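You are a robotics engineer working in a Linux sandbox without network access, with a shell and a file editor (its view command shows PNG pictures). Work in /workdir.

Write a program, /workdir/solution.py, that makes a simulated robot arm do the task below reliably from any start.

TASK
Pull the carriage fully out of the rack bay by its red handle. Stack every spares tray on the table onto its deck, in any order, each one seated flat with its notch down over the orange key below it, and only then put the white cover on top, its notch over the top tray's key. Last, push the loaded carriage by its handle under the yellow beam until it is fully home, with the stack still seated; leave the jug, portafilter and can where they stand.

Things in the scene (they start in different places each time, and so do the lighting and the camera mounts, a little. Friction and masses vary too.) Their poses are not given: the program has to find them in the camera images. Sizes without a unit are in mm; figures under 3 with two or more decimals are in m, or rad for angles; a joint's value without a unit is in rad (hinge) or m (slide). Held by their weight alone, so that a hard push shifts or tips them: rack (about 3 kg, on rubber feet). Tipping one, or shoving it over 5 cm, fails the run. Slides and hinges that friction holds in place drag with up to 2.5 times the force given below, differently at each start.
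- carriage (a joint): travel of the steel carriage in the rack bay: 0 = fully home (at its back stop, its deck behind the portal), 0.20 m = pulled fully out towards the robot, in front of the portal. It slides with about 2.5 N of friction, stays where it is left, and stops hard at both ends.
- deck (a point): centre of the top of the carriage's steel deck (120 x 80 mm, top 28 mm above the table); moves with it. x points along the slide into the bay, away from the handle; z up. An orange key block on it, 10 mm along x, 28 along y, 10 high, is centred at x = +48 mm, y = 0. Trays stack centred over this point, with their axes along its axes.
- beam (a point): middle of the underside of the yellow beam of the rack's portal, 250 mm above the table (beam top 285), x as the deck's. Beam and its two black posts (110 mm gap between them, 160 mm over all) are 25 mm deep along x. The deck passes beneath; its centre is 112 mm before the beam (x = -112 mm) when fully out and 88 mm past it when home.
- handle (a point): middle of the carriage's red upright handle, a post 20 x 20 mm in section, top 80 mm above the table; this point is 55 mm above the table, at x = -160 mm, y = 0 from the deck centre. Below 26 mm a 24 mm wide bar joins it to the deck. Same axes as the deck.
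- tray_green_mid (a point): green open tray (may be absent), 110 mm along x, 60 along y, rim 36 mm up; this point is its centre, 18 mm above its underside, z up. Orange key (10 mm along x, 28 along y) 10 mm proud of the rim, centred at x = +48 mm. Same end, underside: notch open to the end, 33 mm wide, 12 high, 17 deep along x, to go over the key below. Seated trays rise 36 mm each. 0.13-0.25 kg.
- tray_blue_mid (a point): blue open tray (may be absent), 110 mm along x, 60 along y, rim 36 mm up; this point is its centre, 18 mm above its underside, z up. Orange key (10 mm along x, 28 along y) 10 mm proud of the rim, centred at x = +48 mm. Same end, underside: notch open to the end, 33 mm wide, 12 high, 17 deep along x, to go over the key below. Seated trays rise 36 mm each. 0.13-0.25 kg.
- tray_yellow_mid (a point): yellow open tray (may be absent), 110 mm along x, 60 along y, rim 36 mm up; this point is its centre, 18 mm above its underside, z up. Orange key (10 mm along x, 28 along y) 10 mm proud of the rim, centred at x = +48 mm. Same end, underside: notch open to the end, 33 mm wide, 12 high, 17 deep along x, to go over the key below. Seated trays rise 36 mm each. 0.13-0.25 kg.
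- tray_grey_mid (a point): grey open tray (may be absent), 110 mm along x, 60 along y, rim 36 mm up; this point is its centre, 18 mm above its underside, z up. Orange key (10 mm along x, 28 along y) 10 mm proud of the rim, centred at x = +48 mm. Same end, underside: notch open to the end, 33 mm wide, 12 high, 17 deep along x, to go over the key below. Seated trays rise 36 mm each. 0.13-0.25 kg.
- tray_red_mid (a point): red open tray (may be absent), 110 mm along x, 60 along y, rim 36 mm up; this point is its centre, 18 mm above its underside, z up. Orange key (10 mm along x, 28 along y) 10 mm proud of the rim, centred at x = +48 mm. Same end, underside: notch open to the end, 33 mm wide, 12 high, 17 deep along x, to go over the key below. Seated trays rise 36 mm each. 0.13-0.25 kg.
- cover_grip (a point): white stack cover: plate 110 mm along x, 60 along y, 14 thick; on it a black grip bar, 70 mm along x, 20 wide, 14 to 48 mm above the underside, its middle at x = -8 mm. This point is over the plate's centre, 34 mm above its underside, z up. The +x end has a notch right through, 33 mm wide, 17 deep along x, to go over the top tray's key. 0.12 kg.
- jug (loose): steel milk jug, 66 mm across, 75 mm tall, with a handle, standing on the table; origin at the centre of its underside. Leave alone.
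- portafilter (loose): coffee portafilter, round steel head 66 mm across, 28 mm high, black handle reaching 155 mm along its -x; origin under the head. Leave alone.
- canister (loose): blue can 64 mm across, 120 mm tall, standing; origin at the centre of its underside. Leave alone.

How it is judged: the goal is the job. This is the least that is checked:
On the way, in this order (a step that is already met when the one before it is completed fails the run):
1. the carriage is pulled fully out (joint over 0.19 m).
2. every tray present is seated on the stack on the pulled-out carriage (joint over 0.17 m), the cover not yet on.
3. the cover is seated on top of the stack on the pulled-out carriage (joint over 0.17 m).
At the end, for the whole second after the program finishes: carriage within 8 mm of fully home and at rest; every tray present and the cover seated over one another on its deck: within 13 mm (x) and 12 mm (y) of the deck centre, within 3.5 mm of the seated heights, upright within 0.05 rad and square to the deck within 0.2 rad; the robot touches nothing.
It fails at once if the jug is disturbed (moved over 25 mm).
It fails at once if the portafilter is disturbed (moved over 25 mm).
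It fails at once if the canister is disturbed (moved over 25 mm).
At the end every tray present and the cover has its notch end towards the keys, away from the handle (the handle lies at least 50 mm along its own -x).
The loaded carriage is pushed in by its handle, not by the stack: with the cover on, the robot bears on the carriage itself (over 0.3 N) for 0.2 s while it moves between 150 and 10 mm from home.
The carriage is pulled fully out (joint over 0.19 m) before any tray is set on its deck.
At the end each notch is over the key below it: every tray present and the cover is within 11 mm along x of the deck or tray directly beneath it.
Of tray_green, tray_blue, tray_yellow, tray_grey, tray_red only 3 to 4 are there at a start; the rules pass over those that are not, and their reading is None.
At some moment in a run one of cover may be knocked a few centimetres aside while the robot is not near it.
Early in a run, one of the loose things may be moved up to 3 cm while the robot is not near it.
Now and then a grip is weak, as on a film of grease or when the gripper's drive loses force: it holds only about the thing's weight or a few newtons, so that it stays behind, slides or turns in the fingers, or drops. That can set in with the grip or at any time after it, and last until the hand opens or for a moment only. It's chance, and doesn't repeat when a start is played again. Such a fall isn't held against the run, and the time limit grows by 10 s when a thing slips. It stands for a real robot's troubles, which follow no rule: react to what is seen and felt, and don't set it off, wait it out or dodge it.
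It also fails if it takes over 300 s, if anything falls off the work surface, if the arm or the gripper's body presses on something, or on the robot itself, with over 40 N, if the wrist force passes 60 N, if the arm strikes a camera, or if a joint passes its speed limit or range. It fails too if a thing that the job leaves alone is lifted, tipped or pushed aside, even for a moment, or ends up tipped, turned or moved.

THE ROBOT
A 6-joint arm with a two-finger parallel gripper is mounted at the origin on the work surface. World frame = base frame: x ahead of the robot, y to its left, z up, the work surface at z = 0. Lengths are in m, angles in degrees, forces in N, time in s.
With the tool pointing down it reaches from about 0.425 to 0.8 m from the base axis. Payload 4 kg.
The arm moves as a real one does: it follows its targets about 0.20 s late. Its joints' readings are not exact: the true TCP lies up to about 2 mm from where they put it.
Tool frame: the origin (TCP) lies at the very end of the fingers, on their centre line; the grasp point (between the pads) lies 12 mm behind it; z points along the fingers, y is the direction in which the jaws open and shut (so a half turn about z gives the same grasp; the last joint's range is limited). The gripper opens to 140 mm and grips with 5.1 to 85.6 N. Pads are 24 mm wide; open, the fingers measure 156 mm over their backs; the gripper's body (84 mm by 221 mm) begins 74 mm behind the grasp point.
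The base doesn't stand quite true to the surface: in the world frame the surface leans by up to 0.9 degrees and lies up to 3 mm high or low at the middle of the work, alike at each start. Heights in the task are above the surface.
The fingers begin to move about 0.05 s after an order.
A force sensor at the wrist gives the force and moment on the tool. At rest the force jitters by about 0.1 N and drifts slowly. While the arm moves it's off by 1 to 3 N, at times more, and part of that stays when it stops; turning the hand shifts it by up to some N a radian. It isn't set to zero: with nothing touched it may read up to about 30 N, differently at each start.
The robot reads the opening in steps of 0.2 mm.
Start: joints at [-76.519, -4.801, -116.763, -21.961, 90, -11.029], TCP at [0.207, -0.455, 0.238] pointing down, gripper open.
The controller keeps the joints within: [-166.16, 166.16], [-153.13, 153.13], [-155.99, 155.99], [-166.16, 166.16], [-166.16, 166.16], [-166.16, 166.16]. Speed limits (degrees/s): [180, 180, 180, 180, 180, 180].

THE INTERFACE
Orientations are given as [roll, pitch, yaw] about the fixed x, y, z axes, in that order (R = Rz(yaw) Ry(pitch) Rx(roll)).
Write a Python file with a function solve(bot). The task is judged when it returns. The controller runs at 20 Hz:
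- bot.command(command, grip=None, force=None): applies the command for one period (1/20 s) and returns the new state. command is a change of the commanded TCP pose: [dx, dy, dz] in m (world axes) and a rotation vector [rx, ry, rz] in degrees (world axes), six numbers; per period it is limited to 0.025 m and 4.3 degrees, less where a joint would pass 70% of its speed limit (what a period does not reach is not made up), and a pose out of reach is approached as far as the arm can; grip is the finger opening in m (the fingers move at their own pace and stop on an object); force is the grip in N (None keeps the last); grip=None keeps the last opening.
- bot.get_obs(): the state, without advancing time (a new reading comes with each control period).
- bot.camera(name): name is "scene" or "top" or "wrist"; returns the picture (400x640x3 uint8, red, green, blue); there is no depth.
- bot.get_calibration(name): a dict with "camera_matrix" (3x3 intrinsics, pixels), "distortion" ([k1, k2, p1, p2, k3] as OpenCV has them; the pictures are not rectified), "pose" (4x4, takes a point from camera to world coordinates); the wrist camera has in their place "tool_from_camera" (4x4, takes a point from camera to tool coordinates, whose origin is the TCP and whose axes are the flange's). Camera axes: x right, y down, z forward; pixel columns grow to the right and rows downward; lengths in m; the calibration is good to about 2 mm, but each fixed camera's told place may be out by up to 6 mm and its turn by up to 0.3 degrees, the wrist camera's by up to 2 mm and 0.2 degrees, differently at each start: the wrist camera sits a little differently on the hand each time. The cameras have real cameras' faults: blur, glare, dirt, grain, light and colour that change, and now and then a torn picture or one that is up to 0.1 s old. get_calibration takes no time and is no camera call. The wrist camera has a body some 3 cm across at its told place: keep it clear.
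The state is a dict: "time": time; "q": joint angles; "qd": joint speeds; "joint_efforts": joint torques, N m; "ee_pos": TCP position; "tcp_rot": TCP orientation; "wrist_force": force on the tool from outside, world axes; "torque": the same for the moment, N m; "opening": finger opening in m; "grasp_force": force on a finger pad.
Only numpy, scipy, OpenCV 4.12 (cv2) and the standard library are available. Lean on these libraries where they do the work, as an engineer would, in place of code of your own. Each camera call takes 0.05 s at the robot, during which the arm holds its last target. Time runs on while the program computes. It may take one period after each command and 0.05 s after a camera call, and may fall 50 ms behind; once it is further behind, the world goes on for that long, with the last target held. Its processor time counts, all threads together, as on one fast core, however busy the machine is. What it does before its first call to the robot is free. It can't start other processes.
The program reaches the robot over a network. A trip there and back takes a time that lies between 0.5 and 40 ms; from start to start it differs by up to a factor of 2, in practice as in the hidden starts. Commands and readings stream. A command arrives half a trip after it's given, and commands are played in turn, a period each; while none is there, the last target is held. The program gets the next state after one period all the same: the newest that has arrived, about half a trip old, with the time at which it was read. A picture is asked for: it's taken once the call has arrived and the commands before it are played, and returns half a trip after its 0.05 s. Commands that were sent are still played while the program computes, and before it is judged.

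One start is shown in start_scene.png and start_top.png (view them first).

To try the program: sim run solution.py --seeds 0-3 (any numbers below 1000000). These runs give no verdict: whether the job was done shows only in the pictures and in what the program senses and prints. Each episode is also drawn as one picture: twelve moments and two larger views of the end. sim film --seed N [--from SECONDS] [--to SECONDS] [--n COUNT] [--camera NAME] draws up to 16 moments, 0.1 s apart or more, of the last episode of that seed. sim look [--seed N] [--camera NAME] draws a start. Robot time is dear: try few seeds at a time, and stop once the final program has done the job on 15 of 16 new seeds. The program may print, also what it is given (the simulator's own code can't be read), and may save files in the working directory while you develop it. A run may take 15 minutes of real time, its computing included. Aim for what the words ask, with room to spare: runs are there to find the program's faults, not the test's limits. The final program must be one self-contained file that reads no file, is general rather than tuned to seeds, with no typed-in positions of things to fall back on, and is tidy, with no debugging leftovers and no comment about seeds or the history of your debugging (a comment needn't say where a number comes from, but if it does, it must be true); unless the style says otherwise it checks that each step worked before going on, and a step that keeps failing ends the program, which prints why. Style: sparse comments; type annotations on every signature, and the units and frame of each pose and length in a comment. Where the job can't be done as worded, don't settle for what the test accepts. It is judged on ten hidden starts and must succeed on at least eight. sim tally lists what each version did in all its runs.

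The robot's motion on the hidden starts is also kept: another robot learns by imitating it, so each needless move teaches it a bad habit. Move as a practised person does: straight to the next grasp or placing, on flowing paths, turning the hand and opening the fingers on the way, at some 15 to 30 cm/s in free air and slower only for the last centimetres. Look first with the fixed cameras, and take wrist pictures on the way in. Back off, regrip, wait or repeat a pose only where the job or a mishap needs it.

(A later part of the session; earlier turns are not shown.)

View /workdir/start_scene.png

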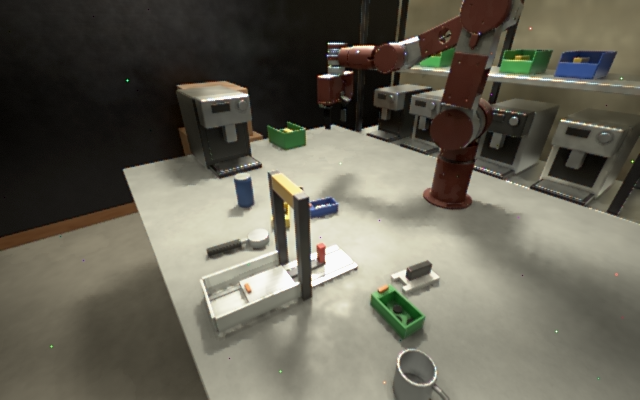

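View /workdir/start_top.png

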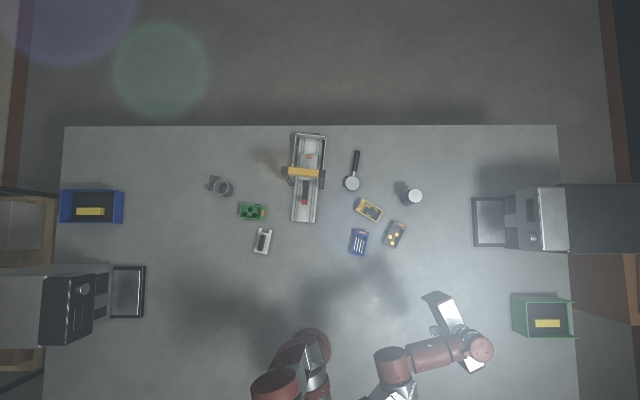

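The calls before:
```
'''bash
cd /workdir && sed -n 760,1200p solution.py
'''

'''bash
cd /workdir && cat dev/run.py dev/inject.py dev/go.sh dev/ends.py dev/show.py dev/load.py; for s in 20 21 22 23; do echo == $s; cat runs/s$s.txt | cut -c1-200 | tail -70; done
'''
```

```text
        arm = self.arm
        for attempt in range(TRIES):
            arm.arrive()
            seen = self.see_carriage(0.08)
            if seen is not None:
                self.deck = seen
                arm.aim(self.handle_state(), 0.12)
                arm.arrive()
                return
            back = max(self.joint() - TRAVEL, -0.05)
            arm.aim(self.handle_state(back) + 0.03 * min(attempt + 1, 2) * UP, 0.15)
        raise Failed("the wrist camera does not show the handle")

    def comply(self) -> None:
        """Across the slide, let the target follow the hand and give way to the force like a soft spring."""
        arm, axis = self.arm, self.deck[:3, 0]
        error = arm.obs["ee_pos"] - arm.target[:3] + 0.0005 * (arm.force - self.unloaded)
        arm.add(np.r_[0.12 * (error - axis * (axis @ error)), 0, 0][None])

    def slide(self, sense: int) -> bool:
        """Grip the handle, move the carriage OUT or HOME, and let go; true if it has reached the stop."""
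        arm, axis = self.arm, self.deck[:3, 0]
        self.unloaded = arm.force
        holding = arm.close(HANDLE_WIDTH, 25)
        distance = max(self.joint() if sense == HOME else TRAVEL - self.joint(), 0)
        brisk = stroke(np.array([max(distance - 0.002, 0)]), distance / (0.12 if sense == HOME else 0.16), 0.5)[:, 0]
        steps = np.r_[brisk, np.zeros(26)]
        steps[len(brisk) // 2:] = np.maximum(steps[len(brisk) // 2:], 0.015 * PERIOD)  # creep up to the stop
        arm.add(np.diff([self.handle_state(sense * s) for s in np.r_[0, np.cumsum(steps)]], axis=0))
        start, drags, stopped, moved = apply(arm.frame, PADS), [6.0] * 4, False, 0.0  # m, N
        while holding and not stopped and len(arm.plan) > 1:
            self.comply()
            arm.step()
            holding = arm.obs["opening"] > HANDLE_WIDTH - 0.003 and not arm.weak
            moved = sense * axis @ (apply(arm.frame, PADS) - start)
            drag = -sense * axis @ (arm.force - self.unloaded)
            stopped = drag > 18 or (moved > distance - 0.012 and drag > np.median(drags[-10:]) + 3.5)
            if holding and moved > 0.005:
                drags.append(drag)
                self.track.append(apply(arm.frame, PADS))
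        arm.halt()
        arm.release(HANDLE_OPENING)
        self.deck = pose(axis * sense * moved) @ self.deck
        seen = self.see_carriage(0.024) if holding else None
        self.deck = self.deck if seen is None else seen
        end = 0.0 if sense == HOME else TRAVEL
        if not holding or sense * (end - self.joint()) < (-0.007 if stopped else 0.008):
            return False
        track = np.array(self.track).reshape(-1, 3)
        if len(track) > 15:  # the jaws centre on the handle, so their track gives the slide's line best
            slope, cross = np.polyfit(track[:, 0], track[:, 1], 1)
            x, _, z = apply(self.deck, HANDLE)
            self.deck = pose((x, slope * x + cross, z), np.degrees(np.arctan(slope))) @ pose(-HANDLE)
        self.portal = self.deck @ pose((end - DECK_HOME, 0, -DECK_HEIGHT))
        return True

    def move_carriage(self, sense: int) -> None:
        """With the fingers around the handle, take the carriage to a stop."""
        self.track = []
        for _ in range(TRIES):
            if self.slide(sense):
                return
            print("the grip on the handle failed; taking it again")
            self.regain_handle()
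        raise Failed("the carriage does not reach its stop")

    # The stack

    def unstack(self, name: str) -> None:
        self.loose[name] = self.deck @ self.stack.pop(name)
        self.astray.add(name)
        self.shaken = True

    def grasp_state(self, name: str) -> Array:
        """The plainest hand state on a loose thing that keeps the hand clear of everything else."""
        thing, grip, blocks = self.loose[name], GRIPS[name], self.blocks(without=name)
        options = product((0, -0.008, 0.008, -0.025, 0.02), (0, -12, 12, -24, 24, 180, 160, -160), (0, 20))
        for shift, turn, lean in sorted(options, key=lambda o: 1500 * abs(o[0]) + min(abs(o[1]), 60) + 2 * o[2]):
            pitch = pitch_of(thing @ pose(yaw=turn)) - lean
            hand = pose(apply(thing, PADS + (shift, 0, grip.height)), yaw_of(thing) + turn, pitch) @ pose(-PADS)
            hand[2, 3] = max(hand[2, 3], 0.01)
            state = hand_state(hand)
            points = apply(hand_frame(state), hand_shape(grip.opening, 0))
            if abs(wrap(state[3] - yaw_of(hand))) < 8 and clearance(points, blocks) > 0.005:
                return state
        raise Failed(f"there is no room to grip the {name} one")

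    def locate(self, name: str) -> None:
        """Look from close above for a thing that has fallen or been knocked."""
        arm, near = self.arm, self.loose.pop(name)
        arm.opening = 0.11
        for _ in range(3):
            surface = self.seat()[2, 3] if gap(near, self.deck) < 0.16 else 0
            goal = hand_state(level(near, surface + 0.125))
            while clearance(apply(hand_frame(goal), hand_shape(0.11, 0.012)), self.blocks()) < 0.012:
                goal += 0.01 * UP
            self.travel(goal, goal[2])
            arm.arrive()
            seen = self.see_astray(name, near)
            seen = self.see_astray(name, near) if seen is None else seen
            if seen is not None:
                self.loose[name] = level(seen, 0) if tilt_of(seen) < 6 and seen[2, 3] < 0.012 else seen
                self.shaken |= gap(seen, self.deck) < 0.16
                return
            park = hand_state(self.deck @ pose((self.joint() - TRAVEL + HANDLE[0], 0, 0.22)))
            self.travel(park, park[2])
            arm.arrive(0.01)
            view = self.fixed_view(count=3)
            near = view.search(MODELS[name], AROUND, view.busy(WORKSPACE, 0.3), 3).pose
        raise Failed(f"the {name} one is not to be found lying the right way up")

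    def pick(self, name: str) -> bool:
        """Grip a loose thing; true if it is between the fingers."""
        arm, grip, goal = self.arm, GRIPS[name], self.grasp_state(name)
        if name in self.astray:  # it may be leaning on something, so the fingers feel their way down
            arm.opening = grip.opening + 0.016
            self.travel(goal + 0.035 * UP, goal[2] + 0.06, 0.12)
            arm.arrive(0.01)
            arm.touch_down(goal[2] + 0.004, firm=5)
            return arm.close(grip.width, 30)
        if np.linalg.norm(goal - arm.goal) < 0.001:
            return arm.close(grip.width, 30)
        for hover in (0.1, 0.06, 0.06):  # m above the grasp
            over = self.travel(goal, goal[2] + hover)
            arm.run(min(over, 8))
            arm.opening = grip.opening
            arm.run(max(over - 8, 0) + 2 * (hover > 0.06))
            seen = self.see_on_table(name)
            if seen is None:
                arm.brake()
                arm.arrive()
                seen = self.see_on_table(name)
                if seen is None:
                    return False
            self.loose[name] = seen
            goal = self.grasp_state(name)
            change = goal - arm.goal
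            if np.linalg.norm(change[:2]) < 0.014 and np.linalg.norm(change[3:]) < 10:
                arm.aim(goal, 0.17, 0.25)
                arm.arrive(0.005)
                return arm.close(grip.width, 30)
            arm.brake()
        return False

    def set_down(self, name: str, held: Array) -> None:
        """Put the load (pose in the hand frame) on a free spot of the table, to be gripped afresh."""
        arm, grip = self.arm, GRIPS[name]
        if is_firm(name, held) and arm.frame[2, 3] < grip.height + 0.008:  # it is still on the table
            self.loose[name] = level(arm.frame @ held, 0)
            arm.halt()
            arm.release(grip.opening)
            arm.aim(self.grasp_state(name), 0.1, 0.2)
            arm.arrive(0.004)
            return
        arm.brake()
        free = [spot for spot in self.spots.values() if all(gap(spot, other) > 0.12 for other in self.loose.values())]
        spot = min(free or [self.spots[name]], key=lambda s: gap(s, arm.frame))
        goal = hand_state(spot @ inv(level(held, -0.055)))
        self.travel(goal, goal[2] + 0.02, 0.15, pose((0, 0, -0.045)))
        arm.arrive(0.01)
        arm.touch_down(grip.height, firm=10)
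        self.loose[name] = level(arm.frame @ held, 0)
        arm.release(grip.opening)

    def place_state(self, held: Array, above: float) -> Array:
        """Upright hand state that has the load (pose in the hand frame) `above` m over its seat."""
        droop = 0.055 * max(np.sin(np.radians(abs(pitch_of(held)) - 2.5)), 0)  # of a tilted load's lower end
        return hand_state(self.seat() @ pose((-held[0, 3], 0, above + droop - held[2, 3])))

    def inspect_stack(self, load: str, held: Array) -> bool:
        """With the load held to one side, measure what it is to go on; false if that has to be restacked."""
        seat = self.seat()
        side = np.sign(apply(inv(seat), self.arm.frame[:3, 3])[1]) or 1
        goal = self.place_state(held, 0.03) + np.r_[seat[:3, 1] * side * 0.075, 0, 0]
        self.travel(goal, goal[2], 0.1, held)
        self.arm.arrive()
        self.see_held(load, held)
        name = next(reversed(self.stack), "")
        for _ in range(3):
            below = self.deck @ self.stack[name] if name else self.deck
            seen = self.see_at(MODELS[name] if name else DECK, below, FINGER_ROW)
            if seen is None:
                continue
            seen_level = level(seen, below[2, 3])
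            if not name:
                self.portal, self.deck = seen_level @ inv(self.deck) @ self.portal, seen_level
                return True
            if is_on(seen, level(self.deck, below[2, 3]), 0.01, 0.008, 7):
                self.stack[name] = inv(self.deck) @ seen_level
                return True
        if name:
            print(f"the {name} tray has been shifted on the stack")
            self.unstack(name)
        return not name

    def lower(self, name: str, held: Array) -> tuple[Array, float | None]:
        """Carry the load over its seat and lower it until it lands.

        Returns its pose in the hand frame and how far (m) above the seat it landed, None if it needs a new grip.
        """
        arm = self.arm
        start = self.place_state(held, KEY_HEIGHT + 0.002)
        for _ in range(self.travel(start, start[2] + 0.018, 0.1, held)):
            arm.step()
            if arm.weak and gap(arm.frame, self.deck) > 0.13:
                return held, None
        seen = self.see_held(name, held)
        if seen is None or not is_firm(name, seen):
            return held if seen is None else seen, None
        held = seen
        arm.aim(self.place_state(held, KEY_HEIGHT + 0.002), 0.1, 0.2)
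        arm.run(len(arm.plan) - 2)
        return held, arm.touch_down(self.place_state(held, 0)[2])

    def stack_held(self, name: str) -> None:
        """Seat the gripped thing on the stack, or else leave it loose for another try."""
        arm, grip = self.arm, GRIPS[name]
        held = inv(arm.frame) @ self.loose.pop(name)
        held = pose(held[:3, 3] * (1, 0, 1), 180 * (held[0, 0] < 0), pitch_of(held))
        arm.load_width = grip.width
        for _ in range(3):
            if not is_firm(name, held) or (self.shaken and not self.inspect_stack(name, held)):
                break
            held, height = self.lower(name, held)
            if height is None:
                print(f"the grip on the {name} one is not sound")
                break
            self.shaken = True
            if height > 0.0065:
                print(f"the {name} one landed {height * 1000:.0f} mm too high")
                continue
            seat = self.seat()
            arm.release(grip.opening, self.look_around)
            self.stack[name] = inv(self.deck) @ seat @ pose((0, 0, 0.6 * np.clip(height, -0.003, 0.005)))
            for _ in range(3):
                seen = self.see_at(BETWEEN_FINGERS[name], seat)
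                if seen is not None and is_on(seen, seat, 0.005, 0.004, 3):
                    self.shaken = False
                    return
            print(f"the {name} one does not look seated")
            self.unstack(name)
            return
        self.set_down(name, held)

    def is_there(self, name: str) -> bool:
        """Look at a doubtful tray from a safe height."""
        goal = hand_state(level(self.loose[name], 0.135))
        self.travel(goal, goal[2])
        self.arm.arrive(0.01)
        return any(self.see_on_table(name) is not None for _ in range(2))

    def fetch(self, name: str) -> None:
        """One try at getting a loose thing onto the stack."""
        arm = self.arm
        if name == self.doubtful:
            self.doubtful = ""
            if not self.is_there(name):
                del self.loose[name], self.spots[name]
                return
        if name in self.astray:
            self.locate(name)
            if (name != "cover" or len(self.loose) == 1) and is_on(self.loose[name], self.seat(), 0.005, 0.003, 3):
                self.stack[name] = inv(self.deck) @ level(self.loose.pop(name), self.seat()[2, 3])
                self.astray.discard(name)
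                self.shaken = False
                return
            if self.loose[name][2, 3] == 0 and gap(self.loose[name], self.deck) > 0.16:
                self.astray.discard(name)
        if not self.pick(name):
            print(f"missed the {name} one")
            arm.release(GRIPS[name].opening)
            self.astray.add(name)
            return
        self.astray.discard(name)
        try:
            self.stack_held(name)
        except Dropped:
            print(f"the {name} one has slipped out of the fingers")
            self.loose[name] = level(arm.frame, 0)
            self.astray.add(name)
            arm.brake()
            arm.release(GRIPS[name].opening)

    def load(self) -> None:
        """Stack the trays, the farthest first while the stack is low, and then the cover."""
        tries: Counter[str] = Counter()
        while self.loose:
            name = max(self.loose, key=lambda n: (n in self.astray, n != "cover", gap(self.loose[n], self.deck)))
            tries[name] += 1
            if tries[name] > TRIES:
                raise Failed(f"the {name} one cannot be seated on the stack")
            self.fetch(name)

    def push_home(self) -> None:
        """Go to the handle and, if the cover is still seated, push the carriage home."""
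        self.arm.opening = HANDLE_OPENING
        self.travel(self.handle_state(), self.deck[2, 3] + 0.08)
        self.arm.arrive(0.005)
        self.check_cover()
        if not self.loose:
            self.move_carriage(HOME)

    def run(self) -> None:
        self.survey()
        self.find_handle()
        self.move_carriage(OUT)
        for _ in range(TRIES):
            self.load()
            if self.joint() > 0.004:
                self.push_home()
            self.check_cover()
            if not self.loose:
                return
        raise Failed("the cover does not stay seated")


def is_firm(name: str, held: Array) -> bool:
    """Whether a load (pose in the hand frame) sits well enough in the fingers to be stacked."""
    x, _, z = held[:3, 3]
    return bool(held[0, 0] > 0 and abs(pitch_of(held)) < 7 and -0.011 < x < 0.016 and z > -GRIPS[name].height - 0.011)


def solve(bot: Any) -> None:
    cv2.setNumThreads(1)
    job = Job(bot)
    try:
        job.run()
        print(f"done: {', '.join(job.stack)} stacked and the carriage home")
    except Failed as error:
        print(f"stopped: {error}")
```

```text
import sys,os,pickle,time,traceback
sys.path.insert(0,'/workdir')
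import numpy as np, solution as S
class Rec:
    def __init__(s,b): s.b=b;s.log=[];s.pics=[];s.ev=[];s.job=None
    def command(s,c,grip=None,force=None):
        o=s.b.command(c,grip=grip,force=force);s.log.append((np.array(c),grip,o,s.job.arm.target.copy()));return o
    def get_obs(s): return s.b.get_obs()
    def get_calibration(s,n): return s.b.get_calibration(n)
    def camera(s,n):
        a=s.b.get_obs();im=s.b.camera(n);s.pics.append((n,im,a,s.b.get_obs(),s.job.mount.copy()));return im
def desc(r):
    if isinstance(r,S.Fit): return f'[{r.score:.2f}] '+desc(r.pose)
    if isinstance(r,np.ndarray) and r.shape==(4,4): return '(%.1f %.1f %.1f | r%.1f p%.1f y%.2f)'%(*r[:3,3]*1e3,*S.Rotation.from_matrix(r[:3,:3]).as_euler('xyz',degrees=True))
    if isinstance(r,np.ndarray): return str(r.round(3))
    if isinstance(r,tuple): return ', '.join(map(desc,r))
    if isinstance(r,float): return '%.4f'%r
    return str(r)[:60]
def solve(bot):
    R=(globals().get('WRAP') or Rec)(bot);lines=[];fits=[]
    def now(): return R.log[-1][2]['time'] if R.log else 0
    def hook(cls,n):
        f=getattr(cls,n)
        def g(self,*a,**k):
            if n=='survey': R.job=self
            t=time.process_time();r=f(self,*a,**k)
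            if cls is S.View:
                nm=[k for k,v in {**S.MODELS,'carriage':S.CARRIAGE,'portal':S.PORTAL,'can':S.CAN,'deck':S.DECK}.items() if v is a[0]] or ['cover']
                fits.append((len(R.pics)-1,n,nm[0] if nm else '?',r.pose,r.score,self.projection,a[1] if n=='refine' else None))
                lines.append(f'{now():6.2f}     pic{len(R.pics)-1} {n} {nm} {desc(r)} {time.process_time()-t:.3f}s')
            else: lines.append(f'{now():6.2f} {n} {[desc(x) for x in a if isinstance(x,(str,int))]} -> {desc(r)}'+(f' deck {desc(self.deck)} j {self.joint():.4f} mount {self.mount[1,3]*1e3:.2f}' if n in('slide','find_handle','survey') else '')+(f' seat {desc(self.seat())} hand {desc(self.arm.frame)}' if n=='lower' else ''))
            return r
        setattr(cls,n,g)
    for n in ('search','refine','tumble'): hook(S.View,n)
    for n,f in list(vars(S.Job).items()):
        if callable(f) and n not in('__init__','blocks','joint','handle_state','comply','reachable_yaw','wrist_view','top_view','free_places','place_state','grasp_state','run','fixed_view','seat'): hook(S.Job,n)
    def pr(*a): lines.append(f'{now():6.2f} PRINT '+' '.join(map(str,a)));print(f'{now():.1f}',*a)
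    S.print=pr
    try: S.solve(R)
    except Exception: pr(traceback.format_exc())
    finally:
        pid=os.getpid();print('pid',pid)
        open(f'/workdir/runs/{pid}.txt','w').write('\n'.join(lines)+'\n')
        end={n:bot.camera(n) for n in('scene','top','wrist')}
        pickle.dump(dict(log=R.log,pics=R.pics,fits=fits,end=end,cal={n:bot.get_calibration(n) for n in('scene','top','wrist')}),open(f'/workdir/runs/{pid}.pkl','wb'))
# development only: emulates weak grips to exercise the recovery
import sys,json;sys.path.insert(0,'/workdir/dev');sys.path.insert(0,'/workdir')
import numpy as np,run,solution as S
CFG=json.load(open('/workdir/dev/cfg.json'))
class Inj(run.Rec):
    n=0;closed=False;left=0;fired=False
    def command(s,c,grip=None,force=None):
        if grip==0 and not s.closed: s.n+=1;s.fired=False;s.left=0;s.k=0
        s.closed=grip==0
        o=s.b.get_obs();e=CFG.get(str(s.n))
        if s.closed and e:
            s.k+=1;d=np.linalg.norm(o['ee_pos'][:2]-s.job.deck[:2,3])
            if not s.fired and s.k>e.get('k',8) and d<e.get('d',9): s.fired=True;s.left=e['len'];s.w=o['opening'];print('INJECT',s.n,round(o['time'],1),e)
            if s.left>0:
                s.left-=1;o=super().command(c,s.w+e['gap'],force)
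                if e.get('grease'): o=dict(o,grasp_force=force)
                return o
        elif s.left: s.left=0
        return super().command(c,grip,force)
run.WRAP=Inj
if CFG.get('retreat'):
    f=S.Job.move_carriage
    def g(self,sense):
        f(self,sense)
        if sense==1: self.arm.aim(self.arm.goal+np.r_[self.deck[:3,:3]@(-.05,0,.03),0,0],.15);self.arm.arrive();self.arm.run(16)
    S.Job.move_carriage=g
solve=run.solve
#!/bin/bash
cd /workdir; mkdir -p runs
sim run ${2:-dev/run.py} --seeds $1 > out.txt
python3 - <<'P'
import re,os
t=open('/workdir/out.txt').read()
for b in re.split(r'(?m)^(?=seed \d+:)',t):
    m=re.match(r'seed (\d+):',b);p=re.search(r'pid (\d+)',b)
    if m and p:
        for e in('txt','pkl'):
            if os.path.exists(f'runs/{p[1]}.{e}'): os.replace(f'runs/{p[1]}.{e}',f'runs/s{m[1]}.{e}')
print(re.sub(r'peaks \(.*?\)|\n\s+pid \d+|\n  printed:','',t))
P
import sys,pickle,cv2,numpy as np
B=[]
for s in sys.argv[1:]:
    e=pickle.load(open(f'runs/s{s}.pkl','rb'))['end']
    a=cv2.resize(e['scene'][160:340,190:370],None,fx=2,fy=2,interpolation=cv2.INTER_CUBIC);b=cv2.resize(e['top'][110:230,290:350],None,fx=3,fy=3,interpolation=cv2.INTER_CUBIC)
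    im=np.hstack([np.clip(x*(120/np.median(x)),0,255).astype('u1') for x in(a,b)])[...,::-1].copy();cv2.putText(im,s,(5,25),0,.9,(0,255,255),2);B.append(im)
w=3 if len(B)<10 else 4
while len(B)%w: B.append(B[0]*0)
cv2.imwrite('e.png',np.vstack([np.hstack(B[i:i+w]) for i in range(0,len(B),w)]))
import sys,pickle;sys.path.insert(0,'/workdir')
import numpy as np,cv2,solution as S
d=pickle.load(open(f'runs/s{sys.argv[1]}.pkl','rb'));c=d['cal']['wrist']
ids=[int(a) for a in sys.argv[2:]] or [i for i,p in enumerate(d['pics']) if p[0]=='wrist'];B=[]
M={**S.MODELS,'carriage':S.CARRIAGE,'deck':S.DECK}
for i in ids:
    n,im,a,b,_=d['pics'][i]
    if n=='wrist': im=cv2.undistort(im,c['camera_matrix'],c['distortion'])
    im=np.clip(im*(110/np.median(im[:300])),0,255).astype('u1')[...,::-1].copy()
    fs=[f for f in d['fits'] if f[0]==i and f[2] in M]
    for f in fs[-1:]:
        r=S.apply(f[5]@f[3],M[f[2]].edges[:,::3]).reshape(-1,3)
        for u in r[:,:2]/r[:,2:]: cv2.circle(im,tuple(u.round().astype(int)),0,(255,0,255),-1)
    if len(ids)>6: im=im[:320,160:480].copy()
    cv2.putText(im,f'{i} t{a["time"]:.1f} '+' '.join(f'{f[4]:.2f}' for f in fs),(5,15),0,.5,(0,255,255),1);B.append(im)
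w=6 if len(ids)>6 else 3
while len(B)%w: B.append(B[0]*0)
cv2.imwrite('m.png',np.vstack([np.hstack(B[i:i+w]) for i in range(0,len(B),w)]))
import sys,pickle,glob;sys.path.insert(0,'/workdir')
import numpy as np,cv2,solution as S
cv2.setNumThreads(1)
M={**S.MODELS,'carriage':S.CARRIAGE}
def view(d,i,proj,rows=302):
    c=d['cal']['wrist'];K=c['camera_matrix'];im=cv2.undistort(cv2.medianBlur(d['pics'][i][1],3),K,c['distortion'])
    cam=np.linalg.inv(np.vstack([np.linalg.inv(K)@proj,[0,0,0,1]]))
    return S.View(im,K,cam,rows),im
def eul(p): return S.Rotation.from_matrix(p[:3,:3]).as_euler('xyz',degrees=True)
def runs(seeds):
    for s in seeds: yield s,pickle.load(open(f'runs/s{s}.pkl','rb'))
== 20
 47.73 travel [] -> 14
 48.58     pic29 search ['red'] [0.75] (606.4 257.5 0.0 | r0.0 p0.0 y46.31) 0.020s
 48.58     pic29 refine ['red'] [0.95] (605.6 256.4 -2.5 | r0.0 p-0.0 y46.23) 0.012s
 48.58 see_on_table ['red'] -> (605.6 256.4 0.0 | r0.0 p0.0 y46.23)
 49.77 pick ['red'] -> True
 49.77 travel [] -> 24
 51.27 PRINT the red one has slipped out of the fingers
 51.57 fetch ['red'] -> None
 51.57 travel [] -> 18
 52.62     pic30 search ['red'] [0.44] (611.9 135.3 102.3 | r0.0 p0.0 y28.60) 0.056s
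 52.62     pic30 refine ['red'] [0.76] (610.1 139.1 94.6 | r2.6 p-4.0 y26.91) 0.012s
 52.62     pic30 tumble ['red'] [0.48] (615.8 136.0 87.6 | r-31.1 p-5.8 y27.74) 0.084s
 52.62     pic30 refine ['red'] [0.78] (621.2 136.6 91.4 | r-31.6 p-14.2 y25.93) 0.012s
 52.62     pic30 search ['red'] [0.46] (598.9 175.3 0.0 | r0.0 p0.0 y27.40) 0.060s
 52.62     pic30 refine ['red'] [0.72] (605.0 175.9 -3.2 | r-7.8 p-4.6 y25.61) 0.008s
 52.62     pic30 tumble ['red'] [0.48] (607.2 152.6 48.4 | r-33.9 p-2.0 y23.93) 0.092s
 52.62     pic30 refine ['red'] [0.64] (605.2 156.4 48.5 | r-32.8 p-3.3 y18.90) 0.012s
 52.62     pic30 search ['red'] [0.46] (602.9 163.3 30.0 | r0.0 p0.0 y27.30) 0.060s
 52.62     pic30 refine ['red'] [0.69] (599.6 166.9 21.2 | r4.6 p0.7 y29.55) 0.012s
 52.62     pic30 tumble ['red'] [0.47] (605.0 159.3 33.2 | r-14.0 p-0.3 y25.84) 0.096s
 52.62     pic30 refine ['red'] [0.71] (611.7 157.2 35.8 | r-20.5 p-6.1 y28.53) 0.012s
 52.62     pic30 search ['red'] [0.46] (604.9 156.3 51.2 | r0.0 p0.0 y27.40) 0.068s
 52.62     pic30 refine ['red'] [0.76] (603.8 155.0 43.5 | r-4.2 p2.2 y30.55) 0.016s
 52.62     pic30 tumble ['red'] [0.48] (611.1 145.6 64.9 | r-33.5 p-4.2 y25.33) 0.088s
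 52.62     pic30 refine ['red'] [0.76] (615.2 146.3 61.6 | r-36.6 p-5.6 y28.46) 0.012s
 52.62 see_astray ['red'] -> (603.8 155.0 43.5 | r-4.2 p2.2 y30.55)
 52.62 locate ['red'] -> None
 52.62 travel [] -> 30
 57.27 pick ['red'] -> False
 57.27 PRINT missed the red one
 57.57 fetch ['red'] -> None
 57.57 travel [] -> 26
 59.12     pic31 search ['red'] [0.46] (609.8 163.0 102.3 | r0.0 p0.0 y26.00) 0.068s
 59.12     pic31 refine ['red'] [0.55] (617.0 158.8 108.9 | r-6.7 p-6.4 y28.16) 0.016s
 59.12     pic31 tumble ['red'] [0.47] (616.9 150.0 104.0 | r-29.9 p0.2 y30.42) 0.092s
 59.12     pic31 refine ['red'] [0.64] (620.5 148.8 116.4 | r-37.0 p-0.9 y33.63) 0.012s
 59.12     pic31 search ['red'] [0.42] (595.8 168.0 0.0 | r0.0 p0.0 y24.60) 0.068s
 59.12     pic31 refine ['red'] [0.59] (605.2 172.8 20.7 | r3.5 p-3.2 y23.69) 0.012s
 59.12     pic31 tumble ['red'] [0.46] (604.8 156.1 54.4 | r-21.9 p7.6 y25.38) 0.092s
 59.12     pic31 refine ['red'] [0.64] (605.1 157.9 55.4 | r-19.5 p4.4 y23.19) 0.016s
 59.12     pic31 search ['red'] [0.44] (599.8 167.0 30.0 | r0.0 p0.0 y24.70) 0.064s
 59.12     pic31 refine ['red'] [0.64] (597.6 163.5 46.6 | r-1.2 p11.4 y25.21) 0.012s
 59.12     pic31 tumble ['red'] [0.46] (605.7 154.9 59.3 | r-25.9 p8.0 y25.00) 0.084s
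 59.12     pic31 refine ['red'] [0.53] (615.1 154.3 68.2 | r-35.2 p-1.6 y30.13) 0.012s
 59.12     pic31 search ['red'] [0.45] (602.8 166.0 51.2 | r0.0 p0.0 y24.70) 0.064s
 59.12     pic31 refine ['red'] [0.67] (599.5 162.9 48.4 | r-3.1 p9.5 y25.27) 0.012s
 59.12     pic31 tumble ['red'] [0.46] (608.5 153.9 68.8 | r-27.4 p5.2 y25.84) 0.091s
 59.12     pic31 refine ['red'] [0.59] (610.7 157.8 66.2 | r-19.3 p-1.1 y24.42) 0.012s
 59.12 see_astray ['red'] -> (599.5 162.9 48.4 | r-3.1 p9.5 y25.27)
 59.12 locate ['red'] -> None
 59.12 travel [] -> 30
 63.73 pick ['red'] -> False
 63.73 PRINT missed the red one
 64.03 fetch ['red'] -> None
 64.03 travel [] -> 32
 65.83     pic32 search ['red'] [0.42] (594.5 167.9 0.0 | r0.0 p0.0 y24.60) 0.061s
 65.83     pic32 refine ['red'] [0.66] (599.7 172.0 5.6 | r1.0 p2.8 y22.04) 0.012s
 65.83     pic32 tumble ['red'] [0.46] (598.7 164.6 47.9 | r-0.8 p11.5 y25.33) 0.099s
 65.83     pic32 refine ['red'] [0.62] (600.5 159.6 49.8 | r-8.4 p11.3 y26.84) 0.012s
 65.83     pic32 search ['red'] [0.44] (599.5 167.9 30.0 | r0.0 p0.0 y24.60) 0.068s
 65.83     pic32 refine ['red'] [0.67] (600.1 164.2 39.7 | r-6.1 p7.9 y23.99) 0.012s
 65.83     pic32 tumble ['red'] [0.46] (606.3 154.6 62.6 | r-29.6 p8.6 y24.18) 0.083s
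 65.83     pic32 refine ['red'] [0.53] (606.0 156.3 56.0 | r-27.9 p5.8 y22.68) 0.012s
 65.83 see_astray ['red'] -> (600.1 164.2 39.7 | r-6.1 p7.9 y23.99)
 65.83 locate ['red'] -> None
 65.83 travel [] -> 31
 70.20 pick ['red'] -> False
 70.20 PRINT missed the red one
 70.50 fetch ['red'] -> None
 70.50 PRINT stopped: the red one cannot be seated on the stack
== 21
 37.42     pic17 refine ['green'] [0.36] (577.0 -120.4 41.5 | r-24.7 p7.6 y178.02) 0.012s
 37.42     pic17 search ['green'] [0.71] (588.0 -135.1 0.0 | r0.0 p0.0 y-1.30) 0.052s
 37.42     pic17 refine ['green'] [0.52] (581.3 -131.6 5.9 | r5.8 p-2.7 y-2.21) 0.012s
 37.42     pic17 tumble ['green'] [0.72] (579.6 -132.9 19.3 | r4.5 p7.5 y-1.14) 0.092s
 37.42     pic17 refine ['green'] [0.45] (578.3 -129.1 23.8 | r10.5 p8.4 y-0.29) 0.012s
 37.42     pic17 search ['green'] [0.71] (573.0 -136.1 30.0 | r0.0 p0.0 y178.70) 0.068s
 37.42     pic17 refine ['green'] [0.19] (575.9 -136.8 32.3 | r3.1 p5.7 y178.49) 0.012s
 37.42     pic17 tumble ['green'] [0.73] (590.2 -131.3 36.3 | r-10.8 p30.1 y176.44) 0.084s
 37.42     pic17 refine ['green'] [0.33] (585.8 -126.7 34.9 | r-15.9 p22.2 y176.87) 0.012s
 37.42     pic17 search ['green'] [0.71] (572.0 -137.1 32.0 | r0.0 p0.0 y178.70) 0.064s
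 37.42     pic17 refine ['green'] [0.28] (574.8 -137.6 35.2 | r3.6 p4.4 y179.19) 0.012s
 37.42     pic17 tumble ['green'] [0.73] (579.0 -124.0 27.0 | r-19.0 p10.0 y178.70) 0.088s
 37.42     pic17 refine ['green'] [0.33] (579.5 -122.1 36.7 | r-22.1 p11.3 y177.90) 0.012s
 37.42 see_astray ['green'] -> (581.3 -131.6 5.9 | r5.8 p-2.7 y-2.21)
 37.42 locate ['green'] -> None
 37.42 travel [] -> 54
 43.23 pick ['green'] -> True
 43.23 travel [] -> 20
 44.38     pic18 refine ['green'] [0.39] (1.0 0.4 -9.9 | r0.0 p-1.9 y-0.24) 0.012s
 44.38 see_held ['green'] -> (4.2 0.1 -10.3 | r0.0 p6.1 y-1.35)
 44.38     pic19 search ['yellow'] [0.58] (614.0 12.1 28.1 | r0.0 p0.0 y-8.31) 0.008s
 44.38     pic19 refine ['yellow'] [0.97] (610.1 12.2 27.7 | r-0.2 p1.5 y-8.41) 0.008s
 44.38     pic19 refine ['yellow'] [0.97] (610.7 12.3 27.4 | r-0.1 p0.7 y-8.70) 0.012s
 44.38 see_at ['222'] -> (610.1 12.2 27.7 | r-0.2 p1.5 y-8.41)
 44.38 inspect_stack ['green'] -> True
 44.38 travel [] -> 15
 45.34     pic20 refine ['green'] [0.42] (4.4 -0.0 -11.2 | r0.0 p-2.3 y0.24) 0.013s
 45.34 see_held ['green'] -> (2.5 0.3 -9.6 | r-0.2 p8.9 y-1.54)
 45.34 lower ['green'] -> (2.5 0.3 -9.6 | r-0.2 p8.9 y-1.54), None seat (610.1 12.2 64.1 | r0.0 p0.0 y-8.41) hand (610.9 7.8 113.5 | r0.0 p-0.1 y-8.12)
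 45.34 PRINT the grip on the green one is not sound
 45.34 travel [] -> 43
 49.23 set_down ['green'] -> None
 49.23 stack_held ['green'] -> None
 49.23 fetch ['green'] -> None
 49.23 travel [] -> 14
 50.08     pic21 search ['green'] [0.65] (617.7 -252.1 0.0 | r0.0 p0.0 y-73.73) 0.019s
 50.08     pic21 refine ['green'] [0.43] (615.1 -247.6 3.9 | r0.0 p0.5 y-73.30) 0.012s
 50.08 see_on_table ['green'] -> (617.7 -252.1 0.0 | r0.0 p0.0 y-73.73)
 50.08 travel [] -> 57
 53.07     pic22 search ['green'] [0.61] (619.7 -265.1 0.0 | r0.0 p0.0 y-72.43) 0.016s
 53.07     pic22 refine ['green'] [0.47] (620.1 -265.3 4.3 | r0.1 p1.2 y-73.06) 0.012s
 53.07 see_on_table ['green'] -> (619.7 -265.1 0.0 | r0.0 p0.0 y-72.43)
 54.05 pick ['green'] -> True
 54.05 travel [] -> 26
 55.70 PRINT the green one has slipped out of the fingers
 56.00 fetch ['green'] -> None
 56.00 travel [] -> 18
 57.05     pic23 search ['green'] [0.51] (576.4 -159.3 64.1 | r0.0 p0.0 y158.30) 0.060s
 57.05     pic23 refine ['green'] [0.40] (558.3 -168.8 20.2 | r-2.8 p-0.0 y160.19) 0.012s
 57.05     pic23 tumble ['green'] [0.56] (559.4 -167.1 51.3 | r17.0 p-18.6 y158.01) 0.088s
 57.05     pic23 refine ['green'] [0.57] (540.5 -177.2 1.2 | r7.6 p-14.1 y157.30) 0.016s
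 57.05     pic23 search ['green'] [0.51] (578.4 -179.3 0.0 | r0.0 p0.0 y-129.70) 0.056s
 57.05     pic23 refine ['green'] [0.31] (572.2 -183.9 -25.3 | r-1.2 p4.4 y-130.25) 0.016s
 57.05     pic23 tumble ['green'] [0.56] (571.5 -186.6 15.1 | r-4.6 p-37.0 y-113.86) 0.088s
 57.05     pic23 refine ['green'] [0.48] (565.5 -196.0 15.7 | r-7.0 p-47.5 y-105.67) 0.012s
 57.05     pic23 search ['green'] [0.49] (585.4 -171.3 30.0 | r0.0 p0.0 y-129.70) 0.068s
 57.05     pic23 refine ['green'] [0.53] (584.9 -178.5 22.4 | r6.2 p0.9 y-129.92) 0.012s
 57.05     pic23 tumble ['green'] [0.54] (583.7 -163.3 22.0 | r-9.9 p27.7 y-126.10) 0.096s
 57.05     pic23 refine ['green'] [0.48] (583.6 -161.2 14.1 | r1.5 p40.6 y-112.43) 0.016s
 57.05     pic23 search ['green'] [0.48] (585.4 -171.3 32.0 | r0.0 p0.0 y-128.40) 0.064s
 57.05     pic23 refine ['green'] [0.55] (581.9 -182.7 13.2 | r10.6 p2.6 y-128.93) 0.008s
 57.05     pic23 tumble ['green'] [0.54] (584.6 -161.3 27.3 | r-11.2 p29.0 y-125.62) 0.088s
 57.05     pic23 refine ['green'] [0.50] (584.6 -159.8 18.1 | r1.7 p41.0 y-112.45) 0.012s
 57.05 see_astray ['green'] -> (581.9 -182.7 13.2 | r10.6 p2.6 y-128.93)
 57.05 locate ['green'] -> None
 57.05 travel [] -> 40
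 61.37 pick ['green'] -> False
 61.37 PRINT missed the green one
 61.67 fetch ['green'] -> None
 61.67 PRINT stopped: the green one cannot be seated on the stack
== 22
 34.48 travel [] -> 15
 35.46     pic20 refine ['grey'] [0.71] (0.4 -0.2 -8.6 | r0.2 p1.3 y0.06) 0.012s
 35.46 see_held ['grey'] -> (0.4 -0.2 -9.1 | r0.2 p1.3 y0.06)
 36.64 lower ['grey'] -> (0.4 -0.2 -9.1 | r0.2 p1.3 y0.06), -0.0012 seat (598.1 -19.0 64.1 | r0.0 p0.0 y6.23) hand (599.0 -19.1 72.0 | r-0.1 p-0.2 y6.23)
 36.69     pic21 search ['blue'] [0.75] (593.5 -259.1 0.0 | r0.0 p0.0 y-4.00) 0.007s
 36.69     pic21 search ['green'] [0.80] (441.5 -202.1 0.0 | r0.0 p0.0 y-103.60) 0.004s
 36.69     pic21 search ['cover'] [0.82] (604.5 256.9 0.0 | r0.0 p0.0 y66.70) 0.012s
 36.69     pic21 search ['can'] [0.82] (667.5 -461.1 0.0 | r0.0 p0.0 y-73.60) 0.004s
 36.69 look_around [] -> None
 36.83     pic22 search ['grey'] [0.72] (598.1 -20.0 64.1 | r0.0 p0.0 y6.23) 0.004s
 36.83     pic22 refine ['grey'] [0.66] (600.1 -19.5 63.4 | r-0.1 p1.2 y6.28) 0.015s
 36.83     pic22 refine ['grey'] [0.66] (600.1 -19.6 63.4 | r-0.2 p1.2 y6.29) 0.008s
 36.83 see_at [] -> (600.1 -19.5 63.4 | r-0.1 p1.2 y6.28)
 36.83 stack_held ['grey'] -> None
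 36.83 fetch ['grey'] -> None
 36.83 travel [] -> 29
 38.52     pic23 search ['blue'] [0.59] (594.5 -260.1 0.0 | r0.0 p0.0 y-5.40) 0.012s
 38.52     pic23 refine ['blue'] [0.88] (594.0 -259.8 -1.5 | r-0.1 p0.8 y-5.17) 0.016s
 38.52 see_on_table ['blue'] -> (594.0 -259.8 0.0 | r0.0 p0.0 y-5.17)
 39.65 pick ['blue'] -> True
 39.65 travel [] -> 27
 41.05     pic24 refine ['blue'] [0.74] (-1.1 -0.2 -14.3 | r-0.0 p0.6 y0.08) 0.012s
 41.05 see_held ['blue'] -> (-1.1 -0.2 -14.0 | r-0.0 p0.6 y0.08)
 41.73 lower ['blue'] -> (-1.1 -0.2 -14.0 | r-0.0 p0.6 y0.08), 0.0101 seat (598.1 -19.0 99.4 | r0.0 p0.0 y6.23) hand (602.3 -19.8 123.5 | r-0.2 p-0.5 y6.20)
 41.73 PRINT the blue one landed 10 mm too high
 41.73 travel [] -> 15
 42.73     pic25 refine ['blue'] [0.82] (-3.3 -0.1 -23.4 | r-0.1 p1.3 y0.02) 0.010s
 42.73 see_held ['blue'] -> (-3.3 -0.1 -23.4 | r-0.1 p1.3 y0.02)
 42.73     pic26 search ['grey'] [0.51] (598.1 -17.0 63.4 | r0.0 p0.0 y-0.37) 0.004s
 42.73     pic26 refine ['grey'] [0.74] (600.3 -19.0 63.1 | r0.4 p1.2 y6.42) 0.016s
 42.73     pic26 refine ['grey'] [0.76] (601.6 -18.5 62.8 | r0.1 p-0.5 y5.08) 0.008s
 42.73 see_at ['222'] -> (600.3 -19.0 63.1 | r0.4 p1.2 y6.42)
 42.73 inspect_stack ['blue'] -> True
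 42.73 travel [] -> 15
 43.71     pic27 refine ['blue'] [0.76] (-3.6 -0.1 -23.8 | r-0.1 p1.5 y0.02) 0.011s
 43.71 see_held ['blue'] -> (-3.6 -0.1 -23.8 | r-0.1 p1.5 y0.02)
 43.71 lower ['blue'] -> (-3.6 -0.1 -23.8 | r-0.1 p1.5 y0.02), None seat (600.3 -19.0 99.4 | r0.0 p0.0 y6.42) hand (603.2 -23.0 152.8 | r-0.0 p-0.2 y6.57)
 43.71 PRINT the grip on the blue one is not sound
 43.71 travel [] -> 29
 46.89 set_down ['blue'] -> None
 46.89 stack_held ['blue'] -> None
 46.89 fetch ['blue'] -> None
 46.89 travel [] -> 15
 47.79     pic28 search ['blue'] [0.67] (598.1 -261.6 0.0 | r0.0 p0.0 y-4.00) 0.016s
 47.79     pic28 refine ['blue'] [0.88] (598.4 -261.1 -1.3 | r-0.3 p0.3 y-3.90) 0.016s
 47.79 see_on_table ['blue'] -> (598.4 -261.1 0.0 | r0.0 p0.0 y-3.90)
 48.92 pick ['blue'] -> True
 48.92 travel [] -> 23
 50.38 PRINT the blue one has slipped out of the fingers
 50.67 fetch ['blue'] -> None
 50.67 travel [] -> 18
 51.73     pic29 search ['blue'] [0.32] (625.7 -104.0 99.4 | r0.0 p0.0 y8.00) 0.063s
 51.73     pic29 refine ['blue'] [0.67] (621.9 -109.8 28.0 | r-4.7 p-6.2 y7.99) 0.012s
 51.73     pic29 tumble ['blue'] [0.60] (625.4 -102.5 40.8 | r4.0 p-10.0 y8.00) 0.092s
 51.73     pic29 refine ['blue'] [0.74] (617.1 -104.7 4.6 | r2.8 p-2.9 y7.63) 0.012s
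 51.73     pic29 search ['blue'] [0.57] (614.7 -107.0 0.0 | r0.0 p0.0 y7.00) 0.063s
 51.73     pic29 refine ['blue'] [0.81] (613.4 -106.8 -3.3 | r0.4 p1.4 y7.28) 0.012s
 51.73     pic29 tumble ['blue'] [0.60] (620.2 -106.9 20.2 | r-1.5 p-4.5 y7.00) 0.088s
 51.73     pic29 refine ['blue'] [0.81] (615.4 -107.0 0.1 | r-0.4 p-0.7 y7.28) 0.012s
 51.73     pic29 search ['blue'] [0.58] (616.7 -107.0 30.0 | r0.0 p0.0 y8.00) 0.064s
 51.73     pic29 refine ['blue'] [0.81] (614.6 -106.6 0.3 | r0.4 p0.1 y7.35) 0.012s
 51.73     pic29 tumble ['blue'] [0.61] (620.8 -106.5 24.8 | r-0.0 p-5.5 y8.00) 0.088s
 51.73     pic29 refine ['blue'] [0.81] (615.6 -106.6 0.8 | r0.1 p-1.0 y7.34) 0.012s
 51.73     pic29 search ['blue'] [0.56] (618.7 -105.0 49.7 | r0.0 p0.0 y6.70) 0.060s
 51.73     pic29 refine ['blue'] [0.78] (615.1 -106.0 2.8 | r1.3 p-0.4 y7.46) 0.016s
 51.73     pic29 tumble ['blue'] [0.61] (620.8 -106.6 20.9 | r-1.0 p-5.5 y6.77) 0.087s
 51.73     pic29 refine ['blue'] [0.81] (615.5 -106.9 0.4 | r-0.2 p-0.9 y7.30) 0.012s
 51.73 see_astray ['blue'] -> (615.5 -106.9 0.4 | r-0.2 p-0.9 y7.30)
 51.73 locate ['blue'] -> None
 51.73 PRINT stopped: there is no room to grip the blue one
== 23
  0.00     pic2 search ['portal'] [0.80] (716.0 -8.0 0.0 | r0.0 p0.0 y-8.00) 0.036s
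  0.00     pic2 search ['green'] [0.81] (475.0 -372.0 0.0 | r0.0 p0.0 y47.70) 0.092s
  0.00     pic2 search ['blue'] [0.43] (661.0 -415.0 0.0 | r0.0 p0.0 y-81.60) 0.100s
  0.00     pic2 search ['yellow'] [0.80] (462.0 -216.0 0.0 | r0.0 p0.0 y9.70) 0.100s
  0.00     pic2 search ['red'] [0.84] (600.0 242.0 0.0 | r0.0 p0.0 y99.70) 0.095s
  0.00     pic2 search ['grey'] [0.43] (414.0 -222.0 0.0 | r0.0 p0.0 y128.40) 0.096s
  0.00     pic2 search ['cover'] [0.84] (470.0 205.0 0.0 | r0.0 p0.0 y27.30) 0.100s
  0.00     pic2 search ['can'] [0.78] (664.0 -464.0 0.0 | r0.0 p0.0 y-77.70) 0.092s
  0.00 survey [] -> None deck (774.0 -19.3 28.0 | r0.0 p0.0 y-8.00) j 0.0290 mount 0.36
  0.00 travel [] -> 54
  3.80     pic3 search ['carriage'] [0.86] (773.1 -13.4 28.0 | r0.0 p0.0 y-8.00) 0.008s
  3.80     pic3 refine ['carriage'] [0.67] (773.8 -7.6 28.4 | r0.4 p-0.0 y-6.01) 0.012s
  3.80 see_carriage [] -> (773.8 -7.6 28.0 | r0.0 p0.0 y-6.01)
  3.80 see_rack [] -> None
  4.64     pic4 search ['carriage'] [0.87] (773.8 -7.6 28.0 | r0.0 p0.0 y-6.01) 0.006s
  4.64     pic4 refine ['carriage'] [0.61] (774.9 -8.4 29.4 | r0.2 p-0.3 y-6.38) 0.008s
  4.64 see_carriage [] -> (774.9 -8.4 28.0 | r0.0 p0.0 y-6.38)
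  4.64 see_rack [] -> None
  4.64 find_handle [] -> None deck (774.9 -8.4 28.0 | r0.0 p0.0 y-6.38) j 0.0290 mount 0.36
  6.43 slide ['-1'] -> False deck (677.9 2.4 28.0 | r0.0 p0.0 y-6.38) j 0.1267 mount 0.36
  6.43 PRINT the grip on the handle failed; taking it again
  6.63     pic5 search ['carriage'] [0.72] (756.4 -6.5 28.0 | r0.0 p0.0 y-6.38) 0.008s
  6.63     pic5 refine ['carriage'] [0.90] (756.8 -6.7 26.9 | r-0.0 p-0.1 y-6.40) 0.008s
  6.63 see_carriage [] -> (756.8 -6.7 28.0 | r0.0 p0.0 y-6.40)
  7.93 regain_handle [] -> None
 10.33     pic6 search ['carriage'] [0.79] (606.8 15.1 28.0 | r0.0 p0.0 y-5.10) 0.007s
 10.33     pic6 refine ['carriage'] [0.62] (607.0 8.8 29.4 | r-0.1 p-0.2 y-7.04) 0.012s
 10.33 see_carriage [] -> (607.0 8.8 28.0 | r0.0 p0.0 y-7.04)
 10.33 slide ['-1'] -> True deck (607.2 10.0 28.0 | r0.0 p0.0 y-6.45) j 0.2000 mount 0.36
 10.33 move_carriage ['-1'] -> None
 10.33 travel [] -> 41
 12.63     pic7 search ['green'] [0.86] (479.4 -367.6 0.0 | r0.0 p0.0 y49.00) 0.019s
 12.63     pic7 refine ['green'] [0.71] (480.0 -366.2 3.3 | r0.3 p-0.6 y49.27) 0.012s
 12.63 see_on_table ['green'] -> (480.0 -366.2 0.0 | r0.0 p0.0 y49.27)
 13.82 pick ['green'] -> True
 13.82 travel [] -> 39
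 14.32 PRINT the green one has slipped out of the fingers
 14.68 fetch ['green'] -> None
 14.68 travel [] -> 15
 15.72     pic8 search ['green'] [0.86] (477.0 -363.5 0.0 | r0.0 p0.0 y47.70) 0.067s
 15.72     pic8 refine ['green'] [0.69] (478.2 -361.6 4.3 | r1.0 p-0.7 y47.67) 0.012s
 15.72 see_astray ['green'] -> (478.2 -361.6 4.3 | r1.0 p-0.7 y47.67)
 15.72 locate ['green'] -> None
 15.72 PRINT stopped: there is no clear way for the hand
```

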